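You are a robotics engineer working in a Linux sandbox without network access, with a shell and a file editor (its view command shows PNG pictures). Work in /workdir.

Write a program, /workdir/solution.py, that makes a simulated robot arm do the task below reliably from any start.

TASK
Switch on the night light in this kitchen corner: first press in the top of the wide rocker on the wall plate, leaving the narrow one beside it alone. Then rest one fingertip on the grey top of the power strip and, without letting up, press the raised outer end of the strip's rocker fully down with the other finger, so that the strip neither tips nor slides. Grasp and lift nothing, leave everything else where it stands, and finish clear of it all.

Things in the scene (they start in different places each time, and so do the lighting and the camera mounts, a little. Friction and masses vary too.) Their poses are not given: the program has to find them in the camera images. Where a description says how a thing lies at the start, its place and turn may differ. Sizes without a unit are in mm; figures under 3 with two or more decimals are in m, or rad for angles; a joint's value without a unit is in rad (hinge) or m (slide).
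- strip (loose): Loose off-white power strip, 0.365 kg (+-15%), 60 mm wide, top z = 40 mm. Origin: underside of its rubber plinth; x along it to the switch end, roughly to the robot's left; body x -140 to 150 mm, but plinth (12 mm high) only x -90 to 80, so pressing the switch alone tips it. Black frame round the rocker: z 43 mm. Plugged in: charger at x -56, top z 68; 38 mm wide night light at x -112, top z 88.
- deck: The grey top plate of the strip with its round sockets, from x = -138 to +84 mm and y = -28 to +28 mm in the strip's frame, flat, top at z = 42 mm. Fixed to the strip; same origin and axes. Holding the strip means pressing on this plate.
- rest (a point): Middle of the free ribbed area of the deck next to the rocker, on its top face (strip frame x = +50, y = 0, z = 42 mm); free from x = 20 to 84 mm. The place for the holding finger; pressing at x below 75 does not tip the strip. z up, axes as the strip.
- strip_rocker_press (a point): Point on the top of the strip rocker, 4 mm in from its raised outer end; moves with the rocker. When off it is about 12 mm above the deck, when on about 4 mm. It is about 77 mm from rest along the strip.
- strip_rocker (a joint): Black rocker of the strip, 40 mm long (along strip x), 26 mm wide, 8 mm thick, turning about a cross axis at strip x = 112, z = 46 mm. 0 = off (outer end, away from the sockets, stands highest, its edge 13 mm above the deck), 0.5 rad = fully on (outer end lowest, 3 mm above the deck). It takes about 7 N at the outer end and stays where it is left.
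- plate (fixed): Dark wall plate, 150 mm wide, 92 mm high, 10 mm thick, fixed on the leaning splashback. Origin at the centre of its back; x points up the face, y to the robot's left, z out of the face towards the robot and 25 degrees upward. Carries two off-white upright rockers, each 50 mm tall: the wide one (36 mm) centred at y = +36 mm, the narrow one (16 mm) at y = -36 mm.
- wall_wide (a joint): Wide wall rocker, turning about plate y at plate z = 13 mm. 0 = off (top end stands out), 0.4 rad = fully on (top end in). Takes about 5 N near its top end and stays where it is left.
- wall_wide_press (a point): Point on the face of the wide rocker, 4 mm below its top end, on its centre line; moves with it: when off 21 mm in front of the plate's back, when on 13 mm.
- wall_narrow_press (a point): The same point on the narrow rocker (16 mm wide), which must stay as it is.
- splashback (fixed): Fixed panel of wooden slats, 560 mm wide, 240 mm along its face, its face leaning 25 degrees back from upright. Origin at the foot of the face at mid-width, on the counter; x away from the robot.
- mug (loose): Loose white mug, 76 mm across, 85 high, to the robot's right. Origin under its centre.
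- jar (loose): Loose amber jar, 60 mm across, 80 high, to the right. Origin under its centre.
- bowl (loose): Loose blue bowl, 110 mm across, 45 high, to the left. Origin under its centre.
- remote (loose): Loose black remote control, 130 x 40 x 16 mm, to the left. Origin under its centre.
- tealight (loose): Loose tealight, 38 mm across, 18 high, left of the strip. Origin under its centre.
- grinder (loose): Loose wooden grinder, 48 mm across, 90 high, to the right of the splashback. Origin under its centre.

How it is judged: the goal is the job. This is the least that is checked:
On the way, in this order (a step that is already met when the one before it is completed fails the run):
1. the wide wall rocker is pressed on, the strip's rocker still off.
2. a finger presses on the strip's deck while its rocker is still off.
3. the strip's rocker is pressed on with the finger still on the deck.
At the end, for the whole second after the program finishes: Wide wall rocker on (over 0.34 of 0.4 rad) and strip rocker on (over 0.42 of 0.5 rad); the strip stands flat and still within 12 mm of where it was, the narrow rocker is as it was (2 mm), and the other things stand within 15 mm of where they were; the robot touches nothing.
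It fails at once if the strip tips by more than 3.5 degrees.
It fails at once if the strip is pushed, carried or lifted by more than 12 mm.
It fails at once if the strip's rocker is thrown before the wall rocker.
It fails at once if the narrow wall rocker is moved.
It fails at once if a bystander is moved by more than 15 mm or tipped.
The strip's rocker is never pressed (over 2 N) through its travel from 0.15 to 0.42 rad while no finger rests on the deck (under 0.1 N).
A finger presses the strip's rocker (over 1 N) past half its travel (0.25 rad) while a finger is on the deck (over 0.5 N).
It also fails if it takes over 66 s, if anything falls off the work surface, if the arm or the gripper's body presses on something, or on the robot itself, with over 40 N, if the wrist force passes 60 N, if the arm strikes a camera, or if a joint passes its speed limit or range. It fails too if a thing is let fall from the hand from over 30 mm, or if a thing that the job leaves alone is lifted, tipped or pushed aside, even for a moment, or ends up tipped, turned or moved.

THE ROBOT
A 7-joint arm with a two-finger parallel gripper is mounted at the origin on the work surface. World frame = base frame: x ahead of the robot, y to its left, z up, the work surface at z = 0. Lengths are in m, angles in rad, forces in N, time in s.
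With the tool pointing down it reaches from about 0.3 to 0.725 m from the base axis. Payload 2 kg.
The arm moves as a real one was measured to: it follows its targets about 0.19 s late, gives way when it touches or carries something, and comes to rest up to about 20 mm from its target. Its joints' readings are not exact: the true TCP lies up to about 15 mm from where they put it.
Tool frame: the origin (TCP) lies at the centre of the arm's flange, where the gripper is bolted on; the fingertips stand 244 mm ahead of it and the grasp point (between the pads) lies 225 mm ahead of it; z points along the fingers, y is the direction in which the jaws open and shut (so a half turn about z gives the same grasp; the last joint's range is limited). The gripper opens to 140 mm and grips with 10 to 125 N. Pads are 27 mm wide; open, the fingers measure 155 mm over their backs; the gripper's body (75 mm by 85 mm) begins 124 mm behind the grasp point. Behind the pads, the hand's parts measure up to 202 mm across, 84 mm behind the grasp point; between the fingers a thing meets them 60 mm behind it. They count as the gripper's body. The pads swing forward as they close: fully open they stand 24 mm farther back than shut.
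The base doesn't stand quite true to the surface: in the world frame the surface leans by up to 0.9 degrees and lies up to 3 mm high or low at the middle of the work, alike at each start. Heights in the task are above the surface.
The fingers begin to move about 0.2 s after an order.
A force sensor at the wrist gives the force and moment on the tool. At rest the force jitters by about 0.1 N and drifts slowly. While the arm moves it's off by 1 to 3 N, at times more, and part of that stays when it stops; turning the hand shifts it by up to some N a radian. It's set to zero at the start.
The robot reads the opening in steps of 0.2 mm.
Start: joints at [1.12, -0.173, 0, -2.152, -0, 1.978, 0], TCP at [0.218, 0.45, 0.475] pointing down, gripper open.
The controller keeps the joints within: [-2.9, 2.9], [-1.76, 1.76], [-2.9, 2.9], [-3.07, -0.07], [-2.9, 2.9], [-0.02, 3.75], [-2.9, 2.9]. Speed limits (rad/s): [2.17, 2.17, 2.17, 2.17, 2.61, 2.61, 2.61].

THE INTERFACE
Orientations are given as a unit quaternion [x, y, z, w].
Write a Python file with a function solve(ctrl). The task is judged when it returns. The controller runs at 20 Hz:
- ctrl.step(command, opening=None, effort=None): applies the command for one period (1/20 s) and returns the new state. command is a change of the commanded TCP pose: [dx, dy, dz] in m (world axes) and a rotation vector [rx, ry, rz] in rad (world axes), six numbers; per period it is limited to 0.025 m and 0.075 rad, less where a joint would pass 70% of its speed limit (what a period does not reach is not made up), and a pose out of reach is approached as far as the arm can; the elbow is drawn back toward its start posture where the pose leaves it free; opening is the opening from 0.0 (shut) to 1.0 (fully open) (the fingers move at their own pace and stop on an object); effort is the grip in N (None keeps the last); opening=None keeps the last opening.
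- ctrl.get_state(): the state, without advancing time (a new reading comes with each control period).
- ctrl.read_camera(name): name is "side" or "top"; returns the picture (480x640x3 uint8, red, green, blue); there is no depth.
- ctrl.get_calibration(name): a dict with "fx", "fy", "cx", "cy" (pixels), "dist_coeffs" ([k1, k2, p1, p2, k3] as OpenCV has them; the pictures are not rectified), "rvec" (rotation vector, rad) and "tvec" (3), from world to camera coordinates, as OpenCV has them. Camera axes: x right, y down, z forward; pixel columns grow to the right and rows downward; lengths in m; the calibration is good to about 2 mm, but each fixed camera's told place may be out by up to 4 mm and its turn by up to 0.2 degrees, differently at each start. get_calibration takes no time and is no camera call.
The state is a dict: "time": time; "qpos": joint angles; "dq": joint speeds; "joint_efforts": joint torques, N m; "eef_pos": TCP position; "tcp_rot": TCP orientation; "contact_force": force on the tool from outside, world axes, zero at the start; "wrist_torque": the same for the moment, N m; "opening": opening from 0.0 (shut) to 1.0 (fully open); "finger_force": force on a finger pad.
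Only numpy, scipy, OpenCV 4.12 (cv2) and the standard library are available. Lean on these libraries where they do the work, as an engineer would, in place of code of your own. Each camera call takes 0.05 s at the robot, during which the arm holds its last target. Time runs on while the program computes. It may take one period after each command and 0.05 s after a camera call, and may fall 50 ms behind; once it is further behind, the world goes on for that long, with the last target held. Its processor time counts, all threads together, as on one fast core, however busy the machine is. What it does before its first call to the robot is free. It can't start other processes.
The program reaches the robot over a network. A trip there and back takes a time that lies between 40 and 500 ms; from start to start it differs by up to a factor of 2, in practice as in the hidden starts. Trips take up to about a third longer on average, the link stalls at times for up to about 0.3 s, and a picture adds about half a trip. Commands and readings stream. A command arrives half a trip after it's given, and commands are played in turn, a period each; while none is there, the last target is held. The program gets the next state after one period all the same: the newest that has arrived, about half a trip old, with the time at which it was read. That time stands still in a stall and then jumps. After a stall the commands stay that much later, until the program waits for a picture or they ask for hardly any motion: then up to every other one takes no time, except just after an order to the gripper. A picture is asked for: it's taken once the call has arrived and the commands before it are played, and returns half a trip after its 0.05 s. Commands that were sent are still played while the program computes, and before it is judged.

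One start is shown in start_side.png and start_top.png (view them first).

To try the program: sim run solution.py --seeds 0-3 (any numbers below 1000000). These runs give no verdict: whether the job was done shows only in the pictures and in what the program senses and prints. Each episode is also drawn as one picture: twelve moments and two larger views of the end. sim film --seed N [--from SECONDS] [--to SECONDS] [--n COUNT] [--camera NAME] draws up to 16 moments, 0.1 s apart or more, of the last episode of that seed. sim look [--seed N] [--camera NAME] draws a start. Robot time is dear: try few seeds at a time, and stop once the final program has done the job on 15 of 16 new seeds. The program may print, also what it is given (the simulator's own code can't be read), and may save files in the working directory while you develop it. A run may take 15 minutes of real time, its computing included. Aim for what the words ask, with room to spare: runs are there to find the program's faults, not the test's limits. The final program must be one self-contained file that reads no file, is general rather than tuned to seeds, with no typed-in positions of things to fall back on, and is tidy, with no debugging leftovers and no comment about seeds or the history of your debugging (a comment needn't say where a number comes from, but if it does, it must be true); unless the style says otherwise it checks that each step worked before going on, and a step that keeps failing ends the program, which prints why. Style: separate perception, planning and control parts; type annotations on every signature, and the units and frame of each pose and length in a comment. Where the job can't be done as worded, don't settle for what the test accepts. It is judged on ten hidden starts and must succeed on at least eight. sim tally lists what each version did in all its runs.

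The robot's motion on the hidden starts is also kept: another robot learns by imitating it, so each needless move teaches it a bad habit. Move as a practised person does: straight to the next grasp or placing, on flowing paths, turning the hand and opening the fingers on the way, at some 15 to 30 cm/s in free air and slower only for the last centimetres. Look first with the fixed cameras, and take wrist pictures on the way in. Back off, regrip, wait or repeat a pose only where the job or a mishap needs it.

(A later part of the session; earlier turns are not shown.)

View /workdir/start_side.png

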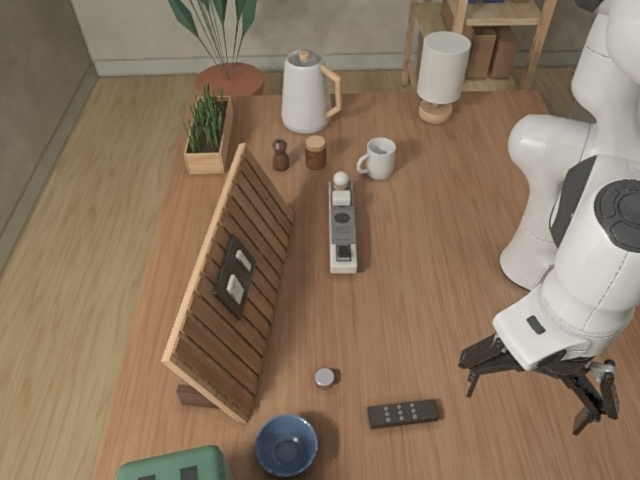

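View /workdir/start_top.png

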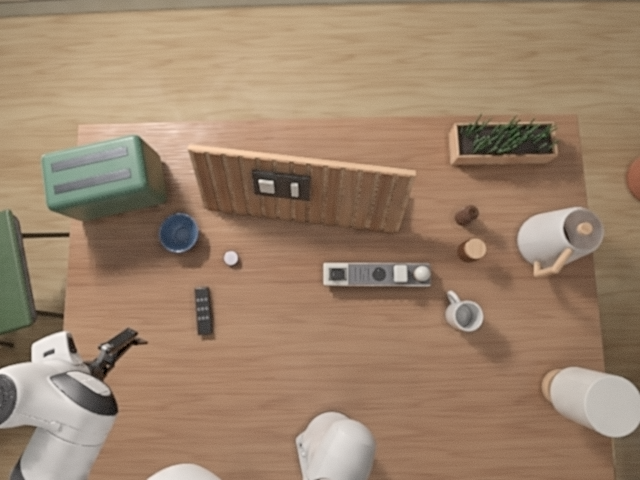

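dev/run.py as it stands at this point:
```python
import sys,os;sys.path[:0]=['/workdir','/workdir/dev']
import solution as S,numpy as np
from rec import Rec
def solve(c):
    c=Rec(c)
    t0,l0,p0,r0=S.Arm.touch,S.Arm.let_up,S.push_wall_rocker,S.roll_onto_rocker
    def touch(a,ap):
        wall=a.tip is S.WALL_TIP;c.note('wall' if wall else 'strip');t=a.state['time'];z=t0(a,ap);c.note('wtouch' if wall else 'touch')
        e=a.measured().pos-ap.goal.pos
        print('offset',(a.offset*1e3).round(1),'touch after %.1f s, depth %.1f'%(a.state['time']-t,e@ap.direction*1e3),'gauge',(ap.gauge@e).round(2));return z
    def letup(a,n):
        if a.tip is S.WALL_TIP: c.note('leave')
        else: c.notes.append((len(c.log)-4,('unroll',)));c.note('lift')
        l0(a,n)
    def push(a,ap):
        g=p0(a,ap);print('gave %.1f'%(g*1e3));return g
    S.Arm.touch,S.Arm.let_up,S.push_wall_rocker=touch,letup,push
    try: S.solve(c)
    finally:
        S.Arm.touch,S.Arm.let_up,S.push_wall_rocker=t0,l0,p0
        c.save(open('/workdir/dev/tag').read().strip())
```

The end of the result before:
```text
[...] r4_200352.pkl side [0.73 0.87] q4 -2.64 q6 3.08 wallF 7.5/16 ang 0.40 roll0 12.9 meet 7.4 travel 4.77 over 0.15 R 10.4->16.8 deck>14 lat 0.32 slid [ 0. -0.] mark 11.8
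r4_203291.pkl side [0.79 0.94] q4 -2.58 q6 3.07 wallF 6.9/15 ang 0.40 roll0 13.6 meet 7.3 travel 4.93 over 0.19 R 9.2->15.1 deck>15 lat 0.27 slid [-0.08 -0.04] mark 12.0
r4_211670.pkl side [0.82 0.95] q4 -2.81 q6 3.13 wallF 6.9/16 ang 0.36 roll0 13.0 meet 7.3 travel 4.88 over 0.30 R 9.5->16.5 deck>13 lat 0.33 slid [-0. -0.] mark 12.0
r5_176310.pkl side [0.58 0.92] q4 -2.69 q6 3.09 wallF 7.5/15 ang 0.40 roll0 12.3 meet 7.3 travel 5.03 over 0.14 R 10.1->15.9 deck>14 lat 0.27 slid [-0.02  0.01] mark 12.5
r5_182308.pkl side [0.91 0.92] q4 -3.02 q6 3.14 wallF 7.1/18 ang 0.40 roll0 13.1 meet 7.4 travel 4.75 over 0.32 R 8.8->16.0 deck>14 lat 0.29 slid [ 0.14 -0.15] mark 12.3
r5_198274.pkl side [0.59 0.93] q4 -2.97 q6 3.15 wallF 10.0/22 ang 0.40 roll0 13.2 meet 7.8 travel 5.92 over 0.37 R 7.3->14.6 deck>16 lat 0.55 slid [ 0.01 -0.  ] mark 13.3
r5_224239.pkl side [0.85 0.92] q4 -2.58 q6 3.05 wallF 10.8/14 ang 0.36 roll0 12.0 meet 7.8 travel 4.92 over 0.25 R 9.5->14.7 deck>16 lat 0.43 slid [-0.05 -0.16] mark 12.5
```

```bash
cd /workdir && python3 - <<'E'
import ast,re
src=open('solution.py').read();t=ast.parse(src)
print('max line',max(map(len,src.splitlines())),'lines',src.count('\n'))
names=[]
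for n in ast.walk(t):
    if isinstance(n,(ast.FunctionDef,ast.ClassDef)): names.append(n.name)
    if isinstance(n,ast.FunctionDef):
        if n.returns is None or any(a.annotation is None and a.arg!='self' for a in n.args.args): print('unannotated',n.name)
    if isinstance(n,ast.Name) and isinstance(n.ctx,ast.Store): names.append(n.id)
    if isinstance(n,(ast.Import,ast.ImportFrom)): names+=[a.asname or a.name for a in n.names]
print('used once:',[x for x in set(names) if len(re.findall(r'\b'+x+r'\b',src))<2])
E
grep -n -i -E "seed|debug|todo|open\(" solution.py; sim look --seed 25; OMP_NUM_THREADS=1 python3 dev/t5.py data/r6_198274.pkl data/r6_224239.pkl
```

```text
max line 100 lines 725
used once: ['annotations']
picture: /workdir/pics/look_74.png
data/r6_198274.pkl [ 0.093 -0.008] 0.07099763731848041
data/r6_224239.pkl [ 0.14  -0.003] 0.07267535909986614
```

View /workdir/pics/look_74.png

View /tmp/a.png

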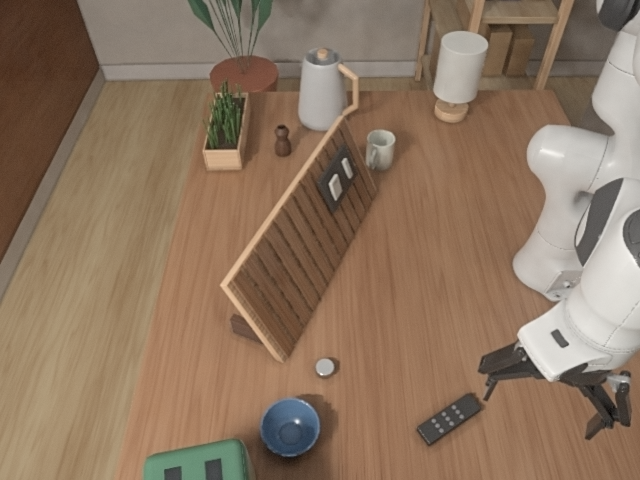

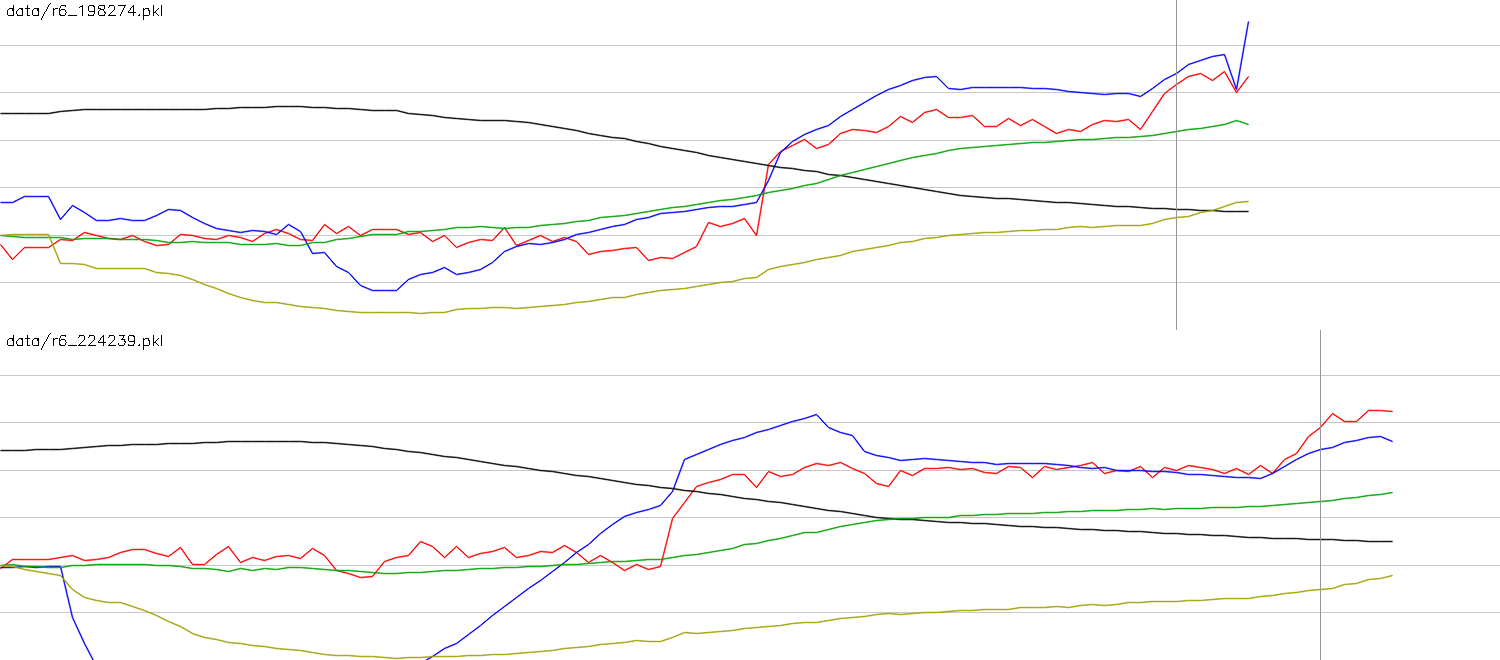

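```bash
cd /workdir && md5sum solution.py; echo r7 > dev/tag; sim run dev/run.py --seeds 100-103 2>&1 | tail -60; OMP_NUM_THREADS=1 python3 dev/rep.py data/r7*
```

```text
a4cb5d709e1062d326ebc31434944208  solution.py
seed 100: ran (19.77 s, 0.49 s of it while the program computed)
  peaks (forces smoothed over 0.04 s; joint_speed as a share of its limit): {'wrist_N': 33.92, 'joint_speed': 0.33}
  printed:
    offset [ -5.1  -2.4 -14.7] touch after 2.0 s, depth -1.5 gauge [0.18 0.03]
    gave 7.2
    offset [ -8.1  -1.2 -15.3] touch after 2.3 s, depth 1.6 gauge [-0.17  0.04]
    Both rockers are on.
    saved r7 206240
seed 101: ran (21.62 s, 0.53 s of it while the program computed)
  peaks (forces smoothed over 0.04 s; joint_speed as a share of its limit): {'wrist_N': 33.23, 'joint_speed': 0.36}
  printed:
    offset [-4.7  4.2 -3.9] touch after 2.1 s, depth -0.1 gauge [-0.17 -0.1 ]
    gave 6.8
    offset [-5.   5.1 -4.7] touch after 3.0 s, depth 3.4 gauge [ 0.1  -0.08]
    Both rockers are on.
    saved r7 186064
seed 102: ran (22.9 s, 0.55 s of it while the program computed)
  peaks (forces smoothed over 0.04 s; joint_speed as a share of its limit): {'wrist_N': 33.95, 'joint_speed': 0.36}
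  printed:
    offset [-4.2  2.8  0.5] touch after 2.3 s, depth 1.5 gauge [-0.05  0.18]
    gave 6.6
    offset [-5.1  4.2 -0.6] touch after 3.8 s, depth 6.1 gauge [ 0.13 -0.29]
    Both rockers are on.
    saved r7 213263
seed 103: ran (21.87 s, 0.18 s of it while the program computed)
  peaks (forces smoothed over 0.04 s; joint_speed as a share of its limit): {'wrist_N': 34.44, 'joint_speed': 0.34}
  printed:
    offset [-9.8  7.6 -5. ] touch after 2.4 s, depth -0.6 gauge [0.3  0.11]
    gave 7.2
    offset [-11.2   9.4  -6.1] touch after 3.4 s, depth 6.4 gauge [ 0.5  -0.57]
    Both rockers are on.
    saved r7 200742
seed 100 drawn, picture: /workdir/pics/film_34_100.png
seed 101 drawn, picture: /workdir/pics/film_34_101.png
seed 102 drawn, picture: /workdir/pics/film_34_102.png
seed 103 drawn, picture: /workdir/pics/film_34_103.png
4 run
r7_186064.pkl side [0.91 0.94] q4 -2.79 q6 3.11 wallF 6.9/14 ang 0.36 roll0 12.3 meet 8.0 travel 5.05 over 0.10 R 9.8->15.4 deck>14 lat 0.40 slid [ 0.03 -0.05] mark 12.0
r7_200742.pkl side [0.85 0.94] q4 -2.58 q6 3.06 wallF 6.0/17 ang 0.36 roll0 12.7 meet 7.8 travel 4.69 over 0.07 R 10.7->15.6 deck>14 lat 0.29 slid [-0.48  0.04] mark 12.8
r7_206240.pkl side [0.9  0.88] q4 -2.62 q6 3.09 wallF 6.6/15 ang 0.40 roll0 12.6 meet 7.5 travel 4.83 over 0.18 R 10.5->15.6 deck>14 lat 0.36 slid [ 0.02 -0.05] mark 12.3
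r7_213263.pkl side [0.9  0.95] q4 -2.90 q6 3.13 wallF 6.4/16 ang 0.40 roll0 12.5 meet 7.8 travel 4.83 over 0.26 R 9.7->15.5 deck>14 lat 0.38 slid [-0.01  0.  ] mark 12.0
```

```bash
cd /workdir && echo r8 > dev/tag; sim run dev/run.py --seeds 104-107 2>&1 | tail -60; OMP_NUM_THREADS=1 python3 dev/rep.py data/r8*
```

View /workdir/pics/film_34_103.png

```text
seed 104: ran (20.42 s, 0.47 s of it while the program computed)
  peaks (forces smoothed over 0.04 s; joint_speed as a share of its limit): {'wrist_N': 29.57, 'joint_speed': 0.37}
  printed:
    offset [-9.5  1.8 -6.5] touch after 2.1 s, depth -1.2 gauge [0.22 0.04]
    gave 8.1
    offset [-8.5  3.7 -8.5] touch after 2.8 s, depth 9.2 gauge [0.03 0.03]
    Both rockers are on.
    saved r8 195388
seed 105: ran (21.61 s, 0.42 s of it while the program computed)
  peaks (forces smoothed over 0.04 s; joint_speed as a share of its limit): {'wrist_N': 29.5, 'joint_speed': 0.31}
  printed:
    offset [-8.3 10.   2.5] touch after 2.0 s, depth -1.5 gauge [0.35 0.81]
    gave 6.8
    offset [-7.7  9.6  2.8] touch after 3.2 s, depth 1.1 gauge [-0.18  0.06]
    Both rockers are on.
    saved r8 177578
seed 106: ran (2.78 s, 0.54 s of it while the program computed)
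  peaks (forces smoothed over 0.04 s; joint_speed as a share of its limit): {'wrist_N': 0.03, 'joint_speed': 0.0}
  printed:
    try 1 of 3 failed: cannot see the wall plate from the side
    try 2 of 3 failed: cannot see the wall plate from the side
    try 3 of 3 failed: cannot see the wall plate from the side
    Stopped: cannot see the wall plate from the side.
    saved r8 205611
seed 107: ran (20.69 s, 0.5 s of it while the program computed)
  peaks (forces smoothed over 0.04 s; joint_speed as a share of its limit): {'wrist_N': 29.57, 'joint_speed': 0.31}
  printed:
    offset [ -7.2   0.7 -10.5] touch after 2.1 s, depth -3.2 gauge [0.21 0.05]
    gave 6.4
    offset [ -8.8   2.1 -11.4] touch after 2.7 s, depth 0.7 gauge [-0.18 -0.3 ]
    Both rockers are on.
    saved r8 215512
seed 104 drawn, picture: /workdir/pics/film_38_104.png
seed 105 drawn, picture: /workdir/pics/film_38_105.png
seed 107 drawn, picture: /workdir/pics/film_38_107.png
4 run
r8_177578.pkl side [0.89 0.94] q4 -2.77 q6 3.11 wallF 7.2/16 ang 0.40 roll0 13.0 meet 7.6 travel 5.34 over 0.34 R 7.9->14.2 deck>17 lat 0.35 slid [-0.27  0.09] mark 11.8
r8_195388.pkl side [0.81 0.96] q4 -2.76 q6 3.11 wallF 5.8/12 ang 0.40 roll0 13.1 meet 7.4 travel 5.10 over 0.18 R 11.3->17.5 deck>13 lat 0.34 slid [-0.16 -0.06] mark 12.8
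data/r8_205611.pkl no touch
r8_215512.pkl side [0.83 0.9 ] q4 -2.71 q6 3.08 wallF 7.3/16 ang 0.40 roll0 13.1 meet 7.7 travel 4.89 over 0.13 R 10.4->15.2 deck>14 lat 0.31 slid [0.04 0.37] mark 12.3
```

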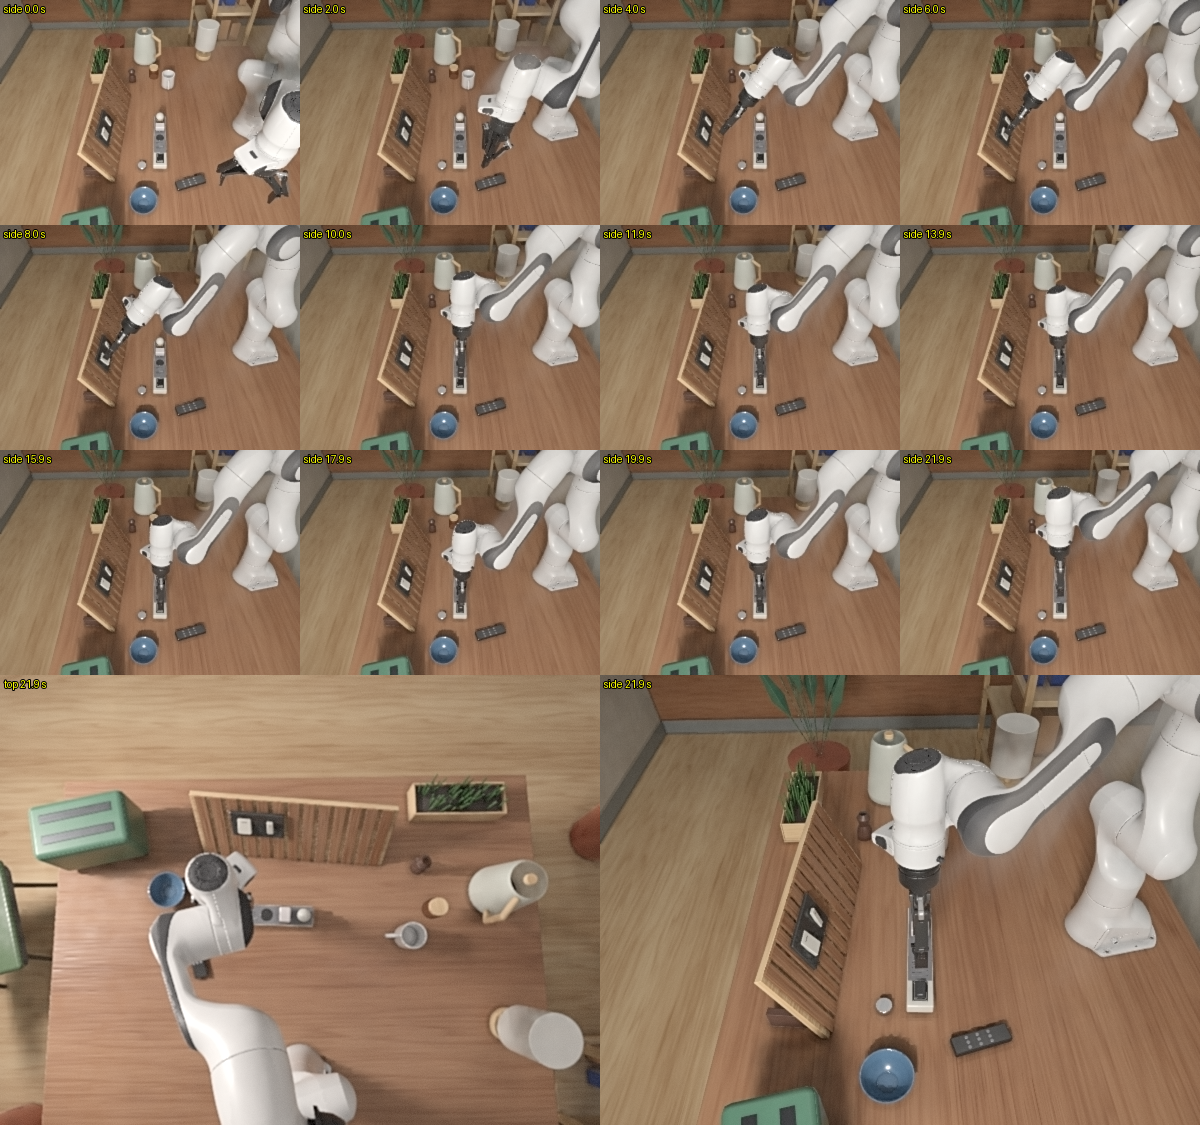

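```bash
cd /workdir && cat dev/t6.py | head -30; cat dev/common.py; python3 - <<'E'
import pickle,cv2,numpy as np
d=pickle.load(open('data/r8_205611.pkl','rb'))
cv2.imwrite('/tmp/a.png',np.hstack([d['pics'][0][1],d['pics'][1][1]])[...,::-1])
E
```

View /tmp/a.png

```text
import sys;sys.path[:0]=['dev','.']
from common import *
import solution as S
class C:
    def __init__(s,d): s.d=d;s.k=0
    def read_camera(s,n): s.k+=1;return s.d['pics'][s.k-1][1]
    def get_calibration(s,n): return s.d['cal'][n]
if __name__=='__main__':
  for f in sys.argv[1:]:
    d=pickle.load(open(f,'rb'));e=S.Eyes(C(d));V=[S.View(p[1],d['cal']['side']) for p in d['pics'] if p[0]=='side']
    print(f,'wall',[round(e.wall_angle(v),2) for v in V],'strip',[round(e.strip_angle(v),2) for v in V])
import numpy as np,cv2,pickle,glob
from scipy.spatial.transform import Rotation as Rot
DH=[(0,.333,0),(0,0,-np.pi/2),(0,.316,np.pi/2),(.0825,0,np.pi/2),(-.0825,.384,-np.pi/2),(0,0,np.pi/2),(.088,0,np.pi/2)]
def fk(q,all=False):
    T=np.eye(4);Ts=[]
    for (a,d,al),t in zip(DH,q):
        ca,sa,c,s=np.cos(al),np.sin(al),np.cos(t),np.sin(t)
        T=T@np.array([[c,-s,0,a],[s*ca,c*ca,-sa,-d*sa],[s*sa,c*sa,ca,d*ca],[0,0,0,1]]);Ts.append(T)
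    T=T.copy();T[:3,3]+=.107*T[:3,2]
    return (T,Ts) if all else T
def proj(cal,P):
    K=np.array([[cal['fx'],0,cal['cx']],[0,cal['fy'],cal['cy']],[0,0,1]])
    return cv2.projectPoints(np.asarray(P,float).reshape(-1,3),cal['rvec'],cal['tvec'],K,cal['dist_coeffs'])[0].reshape(-1,2)
```

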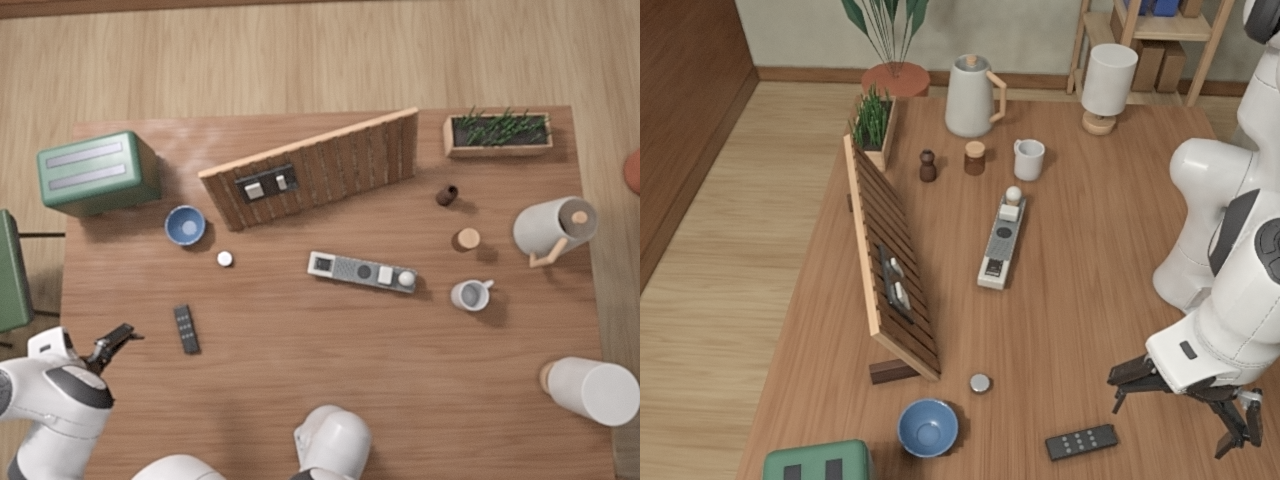

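```bash
cd /workdir && cp solution.py dev/sol_r8.py; ls data | head -60; ls pics | grep look | wc -l; sim look --help | head -20; cat > dev/t20.py <<'E'
import sys;sys.path[:0]=['dev','.']
from t6 import *
np.set_printoptions(suppress=True,linewidth=250,precision=3)
d=pickle.load(open(sys.argv[1],'rb'))
top,side=[S.View(d['pics'][i][1],d['cal'][n]) for i,n in enumerate(('top','side'))]
sp=S.spot
def spot(v,m,p,mg,sh):
    r=sp(v,m,p,mg,sh)
    if sh==1:
        print(r[0],p.pos,p.rot.as_euler('ZYX',degrees=True))
        pa=S.Patch(v,m,p);dr=pa.draw(m,p)@np.float32(m.colours)
        a=pa.cut(v.image,mg);b=np.zeros_like(a);b[mg:-mg,mg:-mg]=dr*(0.5+0.5*pa.mask[...,None])
        cv2.imwrite('/tmp/a.png',cv2.resize(np.hstack([a,b])[...,::-1],None,fx=6,fy=6,interpolation=cv2.INTER_NEAREST))
    return r
S.spot=spot
print(S.locate('p',top,side,S.plate_model(),S.plate_pose,.13))
E
OMP_NUM_THREADS=1 python3 dev/t20.py data/r8_205611.pkl 2>&1 | tail -12
```

View /tmp/a.png

```text
cap0.pkl
cap1.pkl
cap2.pkl
cap3.pkl
cap4.pkl
cap5.pkl
cap6.pkl
cap7.pkl
cap8.pkl
p1_199720.pkl
r1_199720.pkl
r2_178580.pkl
r2_195575.pkl
r2_200352.pkl
r2_203291.pkl
r3_195575.pkl
r3_198280.pkl
r3_203291.pkl
r3_217722.pkl
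r4_196973.pkl
r4_200352.pkl
r4_203291.pkl
r4_211670.pkl
r5_176310.pkl
r5_182308.pkl
r5_198274.pkl
r5_224239.pkl
r6_198274.pkl
r6_219983.pkl
r6_224239.pkl
r7_186064.pkl
r7_200742.pkl
r7_206240.pkl
r7_213263.pkl
r8_177578.pkl
r8_195388.pkl
r8_205611.pkl
r8_215512.pkl
1
usage: sim look [-h] [--seed SEED] [--camera CAMERA]

options:
  -h, --help       show this help message and exit
  --seed SEED
  --camera CAMERA
[ WARN:0@0.943] global loadsave.cpp:1063 imwrite_ Unsupported depth image for selected encoder is fallbacked to CV_8U.
0.23693391680717468 [0.289 0.338 0.13 ] [-68.827 -65.      0.   ]
Traceback (most recent call last):
  File "/workdir/dev/t20.py", line 16, in <module>
    print(S.locate('p',top,side,S.plate_model(),S.plate_pose,.13))
          ~~~~~~~~^^^^^^^^^^^^^^^^^^^^^^^^^^^^^^^^^^^^^^^^^^^^^^^
  File "/workdir/solution.py", line 294, in locate
    raise StepFailed(f"cannot see the {name} from the side")
solution.StepFailed: cannot see the p from the side
```

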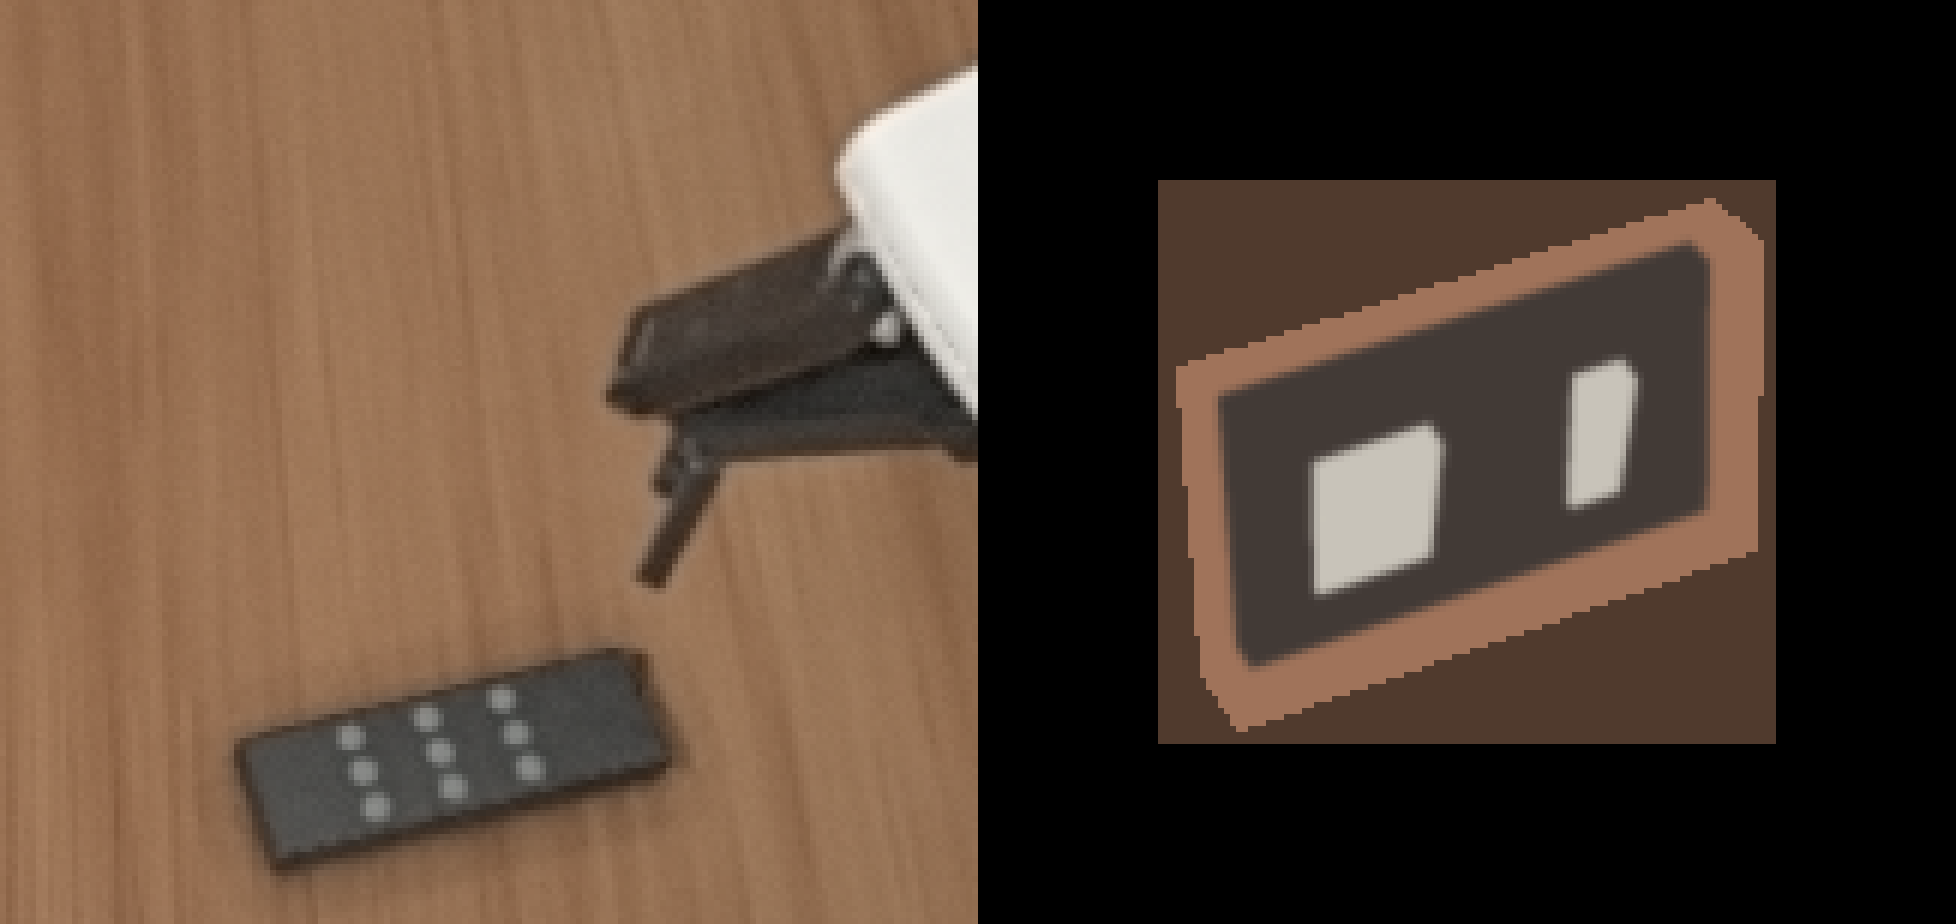

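```bash
cd /workdir && mkdir -p looks && ls /tmp/*.png looks dev | head -80; time (for s in 106 $(seq 200 203); do for c in top side; do p=$(sim look --seed $s --camera $c | sed 's/picture: //'); mv $p looks/${c}_$s.png; done; done); python3 - <<'E'
import pickle,glob,numpy as np,cv2
from scipy.spatial.transform import Rotation as R
np.set_printoptions(suppress=True,precision=3,linewidth=200)
print(cv2.imread('looks/top_106.png').shape)
for f in sorted(glob.glob('data/r[578]*')):
    d=pickle.load(open(f,'rb'))
    o=[]
    for n in('top','side'):
        c=d['cal'][n];r=R.from_rotvec(c['rvec']).inv();o+=[-r.apply(c['tvec']),r.apply([0,0,1]),round(c['fx'])]
    print(*o)
E
```

```text
/tmp/a.png
/tmp/b.png
/tmp/m_side.png
/tmp/m_top.png
/tmp/z_side.png
/tmp/z_top.png

dev:
cap.py
common.py
dump.py
percep.py
probe1.py
rec.py
rep.py
roll.py
run.py
sol_r8.py
t1.py
t10.py
t11.py
t12.py
t13.py
t14.py
t15.py
t16.py
t17.py
t2.py
t20.py
t3.py
t4.py
t5.py
t6.py
t7.py
t8.py
t9.py
tag
v2.py

looks:
0_side.png
0_top.png
10_side.png
10_top.png
11_side.png
11_top.png
12_top.png
13_top.png
14_top.png
15_top.png
16_top.png
17_side.png
17_top.png
18_top.png
19_top.png
1_side.png
1_top.png
20_top.png
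21_top.png
22_side.png
22_top.png
23_top.png
24_top.png
25_side.png
25_top.png
26_side.png
26_top.png
27_top.png
28_top.png
29_top.png
2_side.png
2_top.png
30_top.png
31_side.png
31_top.png
32_top.png
33_top.png
34_top.png
35_side.png
35_top.png
(480, 640, 3)
[ 0.318 -0.017  1.247] [ 0.168  0.024 -0.986] 456 [0.514 0.759 0.988] [-0.007 -0.661 -0.75 ] 528
[ 0.339 -0.014  1.251] [ 0.157  0.016 -0.987] 456 [0.519 0.755 0.987] [-0.004 -0.669 -0.744] 528
[0.323 0.007 1.275] [ 0.177 -0.018 -0.984] 456 [0.503 0.754 1.007] [-0.001 -0.659 -0.752] 528
[0.35  0.007 1.281] [ 0.13  -0.    -0.991] 456 [0.502 0.773 0.996] [ 0.02  -0.67  -0.742] 528
[ 0.328 -0.013  1.246] [ 0.144  0.025 -0.989] 456 [0.533 0.769 0.971] [-0.005 -0.685 -0.729] 528
[ 0.333 -0.015  1.257] [ 0.135  0.011 -0.991] 456 [0.507 0.762 0.982] [-0.009 -0.663 -0.749] 528
[ 0.339 -0.027  1.269] [ 0.146  0.005 -0.989] 456 [0.522 0.776 0.981] [-0.003 -0.682 -0.731] 528
[ 0.321 -0.024  1.284] [ 0.166  0.01  -0.986] 456 [0.527 0.769 0.977] [-0.031 -0.67  -0.742] 528
[0.316 0.001 1.248] [ 0.167  0.014 -0.986] 456 [0.507 0.748 1.004] [-0.009 -0.648 -0.761] 528
[ 0.346 -0.011  1.254] [ 0.136  0.001 -0.991] 456 [0.524 0.785 0.973] [-0.007 -0.668 -0.744] 528
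[ 0.32  -0.025  1.274] [ 0.162  0.024 -0.986] 456 [0.498 0.763 0.985] [ 0.021 -0.669 -0.743] 528
[ 0.317 -0.022  1.279] [ 0.153  0.003 -0.988] 456 [0.528 0.766 0.968] [-0.025 -0.674 -0.739] 528

real	0m26.958s
user	0m0.577s
sys	0m0.165s
```

```bash
cd /workdir && for f in looks/top_*.png looks/side_*.png; do b=$(basename $f .png); mv $f looks/${b#*_}_${b%_*}.png; done; for s in $(seq 204 263); do p=$(sim look --seed $s --camera top | sed 's/picture: //'); mv $p looks/${s}_top.png; done; ls looks/*_top.png | wc -l
cat > dev/t21.py <<'E'
import sys,time,importlib;sys.path[:0]=['dev','.']
from common import *
S=importlib.import_module(sys.argv[1])
np.set_printoptions(suppress=True,linewidth=250,precision=2)
cal=pickle.load(open('data/r7_206240.pkl','rb'))['cal']['top']
yaws = np.radians(np.arange(-70, 71, 10))
for f in sorted(glob.glob('looks/*_top.png'),key=lambda f:int(f[6:].split('_')[0])):
    v=S.View(cv2.imread(f)[...,::-1].copy(),cal);o=[]
    for m,pl,h in((S.plate_model(),S.plate_pose,.13),(S.strip_model(),S.strip_pose,0)):
        F=[S.spot(v,m,pl(S.WORK_CENTRE+h*S.UP,y),150,3) for y in yaws];s=np.array([a for a,_ in F]);P=np.array([v.centre+r*(h-v.centre[2])/r[2] for _,r in F]);b=s.argmax()
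        far=np.linalg.norm(P-P[b],axis=1)>.06
        o.append('%.2f/%.2f %s %4.0f'%(s[b],s[far].max() if far.any() else 0,P[b,:2],np.degrees(yaws[b])))
    print(f[6:-8],*o,sep='   ')
E
OMP_NUM_THREADS=1 python3 dev/t21.py solution
```

```text
113
0   0.84/0.68 [0.71 0.02]  -10   0.92/0.54 [ 0.43 -0.01]   10
1   0.84/0.62 [0.69 0.03]  -10   0.80/0.50 [ 0.5  -0.03]    0
2   0.80/0.71 [0.64 0.09]   10   0.82/0.50 [ 0.52 -0.14]   20
3   0.76/0.55 [ 0.62 -0.09]   10   0.86/0.47 [ 0.45 -0.17]    0
4   0.78/0.60 [0.59 0.04]   10   0.87/0.51 [ 0.43 -0.01]   10
5   0.78/0.65 [ 0.68 -0.02]   10   0.76/0.48 [ 0.5  -0.15]   30
6   0.86/0.67 [0.64 0.2 ]   10   0.92/0.52 [ 0.54 -0.01]   10
7   0.83/0.50 [0.67 0.01]    0   0.88/0.54 [0.44 0.05]   10
8   0.79/0.68 [0.69 0.22]   10   0.88/0.49 [ 0.56 -0.18]  -20
9   0.78/0.61 [0.62 0.06]   10   0.84/0.47 [ 0.42 -0.07]  -10
10   0.84/0.68 [0.74 0.01]    0   0.90/0.51 [ 0.54 -0.04]  -10
11   0.81/0.68 [ 0.63 -0.04]  -10   0.85/0.52 [ 0.46 -0.16]    0
12   0.75/0.65 [ 0.67 -0.05]  -10   0.87/0.53 [ 0.38 -0.2 ]  -20
13   0.72/0.62 [ 0.69 -0.03]   20   0.88/0.47 [ 0.51 -0.17]   30
14   0.76/0.60 [0.61 0.09]   10   0.77/0.49 [0.46 0.03]   20
15   0.72/0.64 [0.71 0.  ]   10   0.81/0.49 [ 0.56 -0.2 ]   10
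16   0.75/0.69 [ 0.69 -0.03]  -20   0.77/0.53 [0.46 0.03]   30
17   0.83/0.67 [ 0.61 -0.22]  -20   0.83/0.47 [ 0.45 -0.02]  -20
18   0.84/0.59 [0.59 0.08]    0   0.77/0.43 [ 0.44 -0.13]  -10
19   0.83/0.69 [ 0.7  -0.06]    0   0.88/0.53 [ 0.46 -0.03]   20
20   0.83/0.55 [0.69 0.01]  -20   0.89/0.46 [ 0.53 -0.07]  -20
21   0.82/0.61 [0.64 0.12]  -10   0.89/0.53 [ 0.39 -0.23]  -20
22   0.77/0.65 [ 0.71 -0.01]   20   0.93/0.52 [ 0.51 -0.15]   10
23   0.87/0.64 [0.68 0.07]  -20   0.90/0.50 [0.43 0.  ]    0
24   0.76/0.54 [0.69 0.02]   20   0.92/0.47 [ 0.53 -0.24]  -10
25   0.68/0.68 [0.31 0.31]  -60   0.49/0.43 [0.24 0.32]  -70
26   0.82/0.65 [0.72 0.08]    0   0.89/0.51 [ 0.4  -0.22]  -50
27   0.85/0.68 [0.68 0.11]  -10   0.84/0.53 [ 0.46 -0.25]   30
28   0.83/0.65 [ 0.7  -0.03]   10   0.90/0.52 [ 0.5  -0.11]   20
29   0.80/0.68 [ 0.7  -0.08]   10   0.95/0.50 [ 0.52 -0.19]  -10
30   0.79/0.65 [0.62 0.04]  -10   0.84/0.51 [ 0.47 -0.09]    0
31   0.69/0.50 [0.54 0.12]   20   0.86/0.45 [ 0.42 -0.12]    0
32   0.77/0.71 [0.71 0.06]   20   0.85/0.48 [0.57 0.02]   20
33   0.82/0.59 [0.68 0.04]   10   0.94/0.49 [ 0.52 -0.03]   10
34   0.89/0.67 [0.65 0.09]    0   0.86/0.49 [ 0.44 -0.05]   10
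35   0.77/0.72 [ 0.53 -0.24]  -30   0.83/0.47 [0.44 0.07]   20
36   0.81/0.67 [ 0.65 -0.04]  -20   0.94/0.50 [ 0.47 -0.07]  -30
37   0.83/0.66 [0.71 0.01]   20   0.90/0.53 [ 0.53 -0.23]  -40
38   0.76/0.59 [0.7  0.16]  -10   0.87/0.46 [ 0.46 -0.16]    0
39   0.85/0.69 [ 0.67 -0.03]  -20   0.84/0.54 [0.46 0.05]   20
40   0.86/0.67 [0.67 0.  ]   20   0.92/0.51 [ 0.46 -0.2 ]  -20
41   0.72/0.54 [0.69 0.08]   10   0.85/0.46 [0.55 0.04]   20
42   0.72/0.69 [ 0.68 -0.21]  -20   0.82/0.55 [ 0.53 -0.03]   10
43   0.78/0.70 [ 0.71 -0.02]   20   0.88/0.53 [ 0.49 -0.02]    0
44   0.86/0.62 [ 0.59 -0.08]    0   0.89/0.51 [ 0.43 -0.12]   10
45   0.84/0.55 [0.72 0.04]  -10   0.85/0.48 [ 0.43 -0.02]    0
46   0.84/0.61 [ 0.71 -0.02]  -10   0.91/0.44 [ 0.49 -0.04]  -10
47   0.82/0.59 [0.69 0.15]   10   0.92/0.47 [0.55 0.09]   20
106   0.71/0.70 [0.29 0.32]  -70   0.88/0.55 [ 0.42 -0.14]  -10
200   0.80/0.68 [0.69 0.05]  -10   0.88/0.52 [ 0.46 -0.01]  -20
201   0.88/0.68 [0.66 0.09]    0   0.85/0.53 [0.45 0.02]   20
202   0.83/0.69 [ 0.67 -0.04]  -10   0.88/0.51 [0.46 0.03]   10
203   0.85/0.71 [ 0.66 -0.04]  -20   0.89/0.50 [ 0.45 -0.2 ]    0
204   0.81/0.67 [ 0.7  -0.07]    0   0.86/0.53 [ 0.45 -0.13]   30
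205   0.81/0.59 [0.71 0.05]    0   0.84/0.52 [ 0.49 -0.08]   20
206   0.77/0.67 [0.63 0.13]   20   0.91/0.45 [ 0.52 -0.02]   20
207   0.78/0.65 [0.58 0.19]   20   0.88/0.50 [ 0.52 -0.19]    0
208   0.81/0.66 [0.62 0.23]  -10   0.85/0.44 [0.45 0.14]  -20
209   0.72/0.65 [0.26 0.3 ]  -50   0.77/0.57 [0.58 0.01]  -20
210   0.90/0.68 [ 0.7  -0.07]  -10   0.91/0.54 [ 0.45 -0.17]  -20
211   0.82/0.68 [ 0.68 -0.1 ]   10   0.92/0.52 [ 0.48 -0.19]  -10
212   0.77/0.57 [ 0.69 -0.17]  -20   0.77/0.52 [0.45 0.  ]   30
213   0.75/0.69 [ 0.56 -0.05]    0   0.93/0.51 [ 0.35 -0.21]  -20
214   0.82/0.60 [ 0.58 -0.05]  -10   0.86/0.48 [ 0.37 -0.27]  -10
215   0.81/0.51 [ 0.66 -0.06]   10   0.80/0.48 [0.48 0.05]    0
216   0.76/0.67 [0.65 0.11]   10   0.87/0.51 [ 0.46 -0.2 ]  -10
217   0.81/0.67 [ 0.72 -0.09]  -20   0.86/0.48 [ 0.52 -0.12]  -40
218   0.91/0.69 [ 0.66 -0.09]  -10   0.87/0.51 [ 0.46 -0.14]    0
219   0.79/0.64 [ 0.63 -0.06]   10   0.88/0.51 [ 0.39 -0.25]  -10
220   0.82/0.66 [ 0.62 -0.19]  -20   0.87/0.48 [0.44 0.06]   10
221   0.75/0.67 [0.69 0.02]    0   0.87/0.53 [ 0.36 -0.19]  -30
222   0.77/0.57 [0.7  0.12]   10   0.89/0.48 [ 0.53 -0.04]  -20
223   0.83/0.57 [ 0.6  -0.09]  -30   0.90/0.57 [ 0.43 -0.02]  -10
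224   0.78/0.57 [ 0.59 -0.01]  -10   0.82/0.45 [ 0.46 -0.03]    0
225   0.81/0.63 [0.6  0.01]    0   0.79/0.50 [ 0.43 -0.02]    0
226   0.82/0.66 [0.7 0. ]   10   0.86/0.49 [ 0.45 -0.17]   10
227   0.84/0.64 [0.61 0.12]   20   0.82/0.48 [ 0.45 -0.1 ]  -10
228   0.78/0.64 [0.7  0.12]   10   0.87/0.54 [0.49 0.03]   30
229   0.78/0.68 [ 0.71 -0.06]    0   0.83/0.50 [ 0.48 -0.03]   40
230   0.80/0.55 [ 0.67 -0.  ]   10   0.82/0.48 [0.49 0.06]   30
231   0.81/0.55 [0.63 0.1 ]   20   0.92/0.47 [ 0.51 -0.18]    0
232   0.82/0.51 [ 0.67 -0.13]  -20   0.86/0.53 [ 0.47 -0.07]    0
233   0.74/0.53 [ 0.62 -0.03]   10   0.89/0.49 [ 0.49 -0.15]   10
234   0.78/0.62 [0.73 0.  ]   10   0.81/0.51 [ 0.58 -0.1 ]    0
235   0.80/0.61 [0.65 0.09]   20   0.88/0.49 [ 0.54 -0.21]   10
236   0.77/0.63 [ 0.65 -0.01]   20   0.78/0.54 [ 0.5  -0.11]   20
237   0.87/0.64 [0.7 0. ]    0   0.87/0.49 [ 0.46 -0.16]    0
238   0.76/0.54 [0.68 0.04]    0   0.92/0.53 [ 0.43 -0.16]  -10
239   0.69/0.68 [0.69 0.15]   10   0.86/0.51 [ 0.56 -0.21]   20
240   0.79/0.56 [0.7  0.07]    0   0.86/0.48 [0.54 0.03]   10
241   0.81/0.69 [ 0.71 -0.06]   10   0.82/0.51 [ 0.53 -0.08]    0
242   0.80/0.64 [0.72 0.07]   10   0.91/0.54 [ 0.57 -0.16]   20
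243   0.79/0.57 [0.6  0.03]  -10   0.89/0.48 [ 0.44 -0.03]  -10
244   0.87/0.64 [ 0.71 -0.01]    0   0.93/0.49 [ 0.45 -0.18]    0
245   0.77/0.60 [0.62 0.05]   10   0.87/0.55 [0.47 0.01]    0
246   0.82/0.53 [0.63 0.09]    0   0.83/0.42 [0.44 0.07]   10
247   0.84/0.67 [ 0.67 -0.1 ]  -10   0.89/0.54 [0.48 0.03]    0
248   0.76/0.57 [0.63 0.11]   10   0.74/0.45 [0.5  0.02]   20
249   0.82/0.70 [0.64 0.16]   20   0.95/0.53 [ 0.52 -0.13]  -10
250   0.77/0.72 [ 0.71 -0.17]  -10   0.91/0.52 [ 0.51 -0.06]  -30
251   0.86/0.59 [0.7  0.03]   10   0.86/0.49 [ 0.48 -0.14]  -20
252   0.78/0.68 [0.72 0.06]   20   0.95/0.52 [ 0.44 -0.05]    0
253   0.80/0.68 [ 0.67 -0.05]   20   0.94/0.56 [ 0.49 -0.04]   20
254   0.83/0.71 [0.7  0.05]  -20   0.94/0.51 [ 0.44 -0.12]  -10
255   0.84/0.53 [ 0.63 -0.02]  -10   0.83/0.54 [0.44 0.09]   10
256   0.71/0.53 [ 0.71 -0.  ]   20   0.86/0.49 [ 0.55 -0.09]   10
257   0.80/0.70 [0.6  0.15]  -10   0.91/0.47 [ 0.42 -0.01]  -10
258   0.77/0.60 [0.61 0.11]   20   0.87/0.51 [ 0.56 -0.16]   30
259   0.81/0.60 [ 0.64 -0.06]  -10   0.85/0.45 [ 0.48 -0.15]  -10
260   0.83/0.61 [ 0.63 -0.07]  -10   0.92/0.49 [ 0.43 -0.17]  -20
261   0.77/0.64 [0.58 0.06]   10   0.91/0.42 [ 0.42 -0.05]  -10
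262   0.72/0.62 [ 0.65 -0.03]  -20   0.90/0.48 [ 0.42 -0.1 ]  -20
263   0.77/0.67 [ 0.69 -0.08]   10   0.82/0.53 [ 0.49 -0.18]  -20
```

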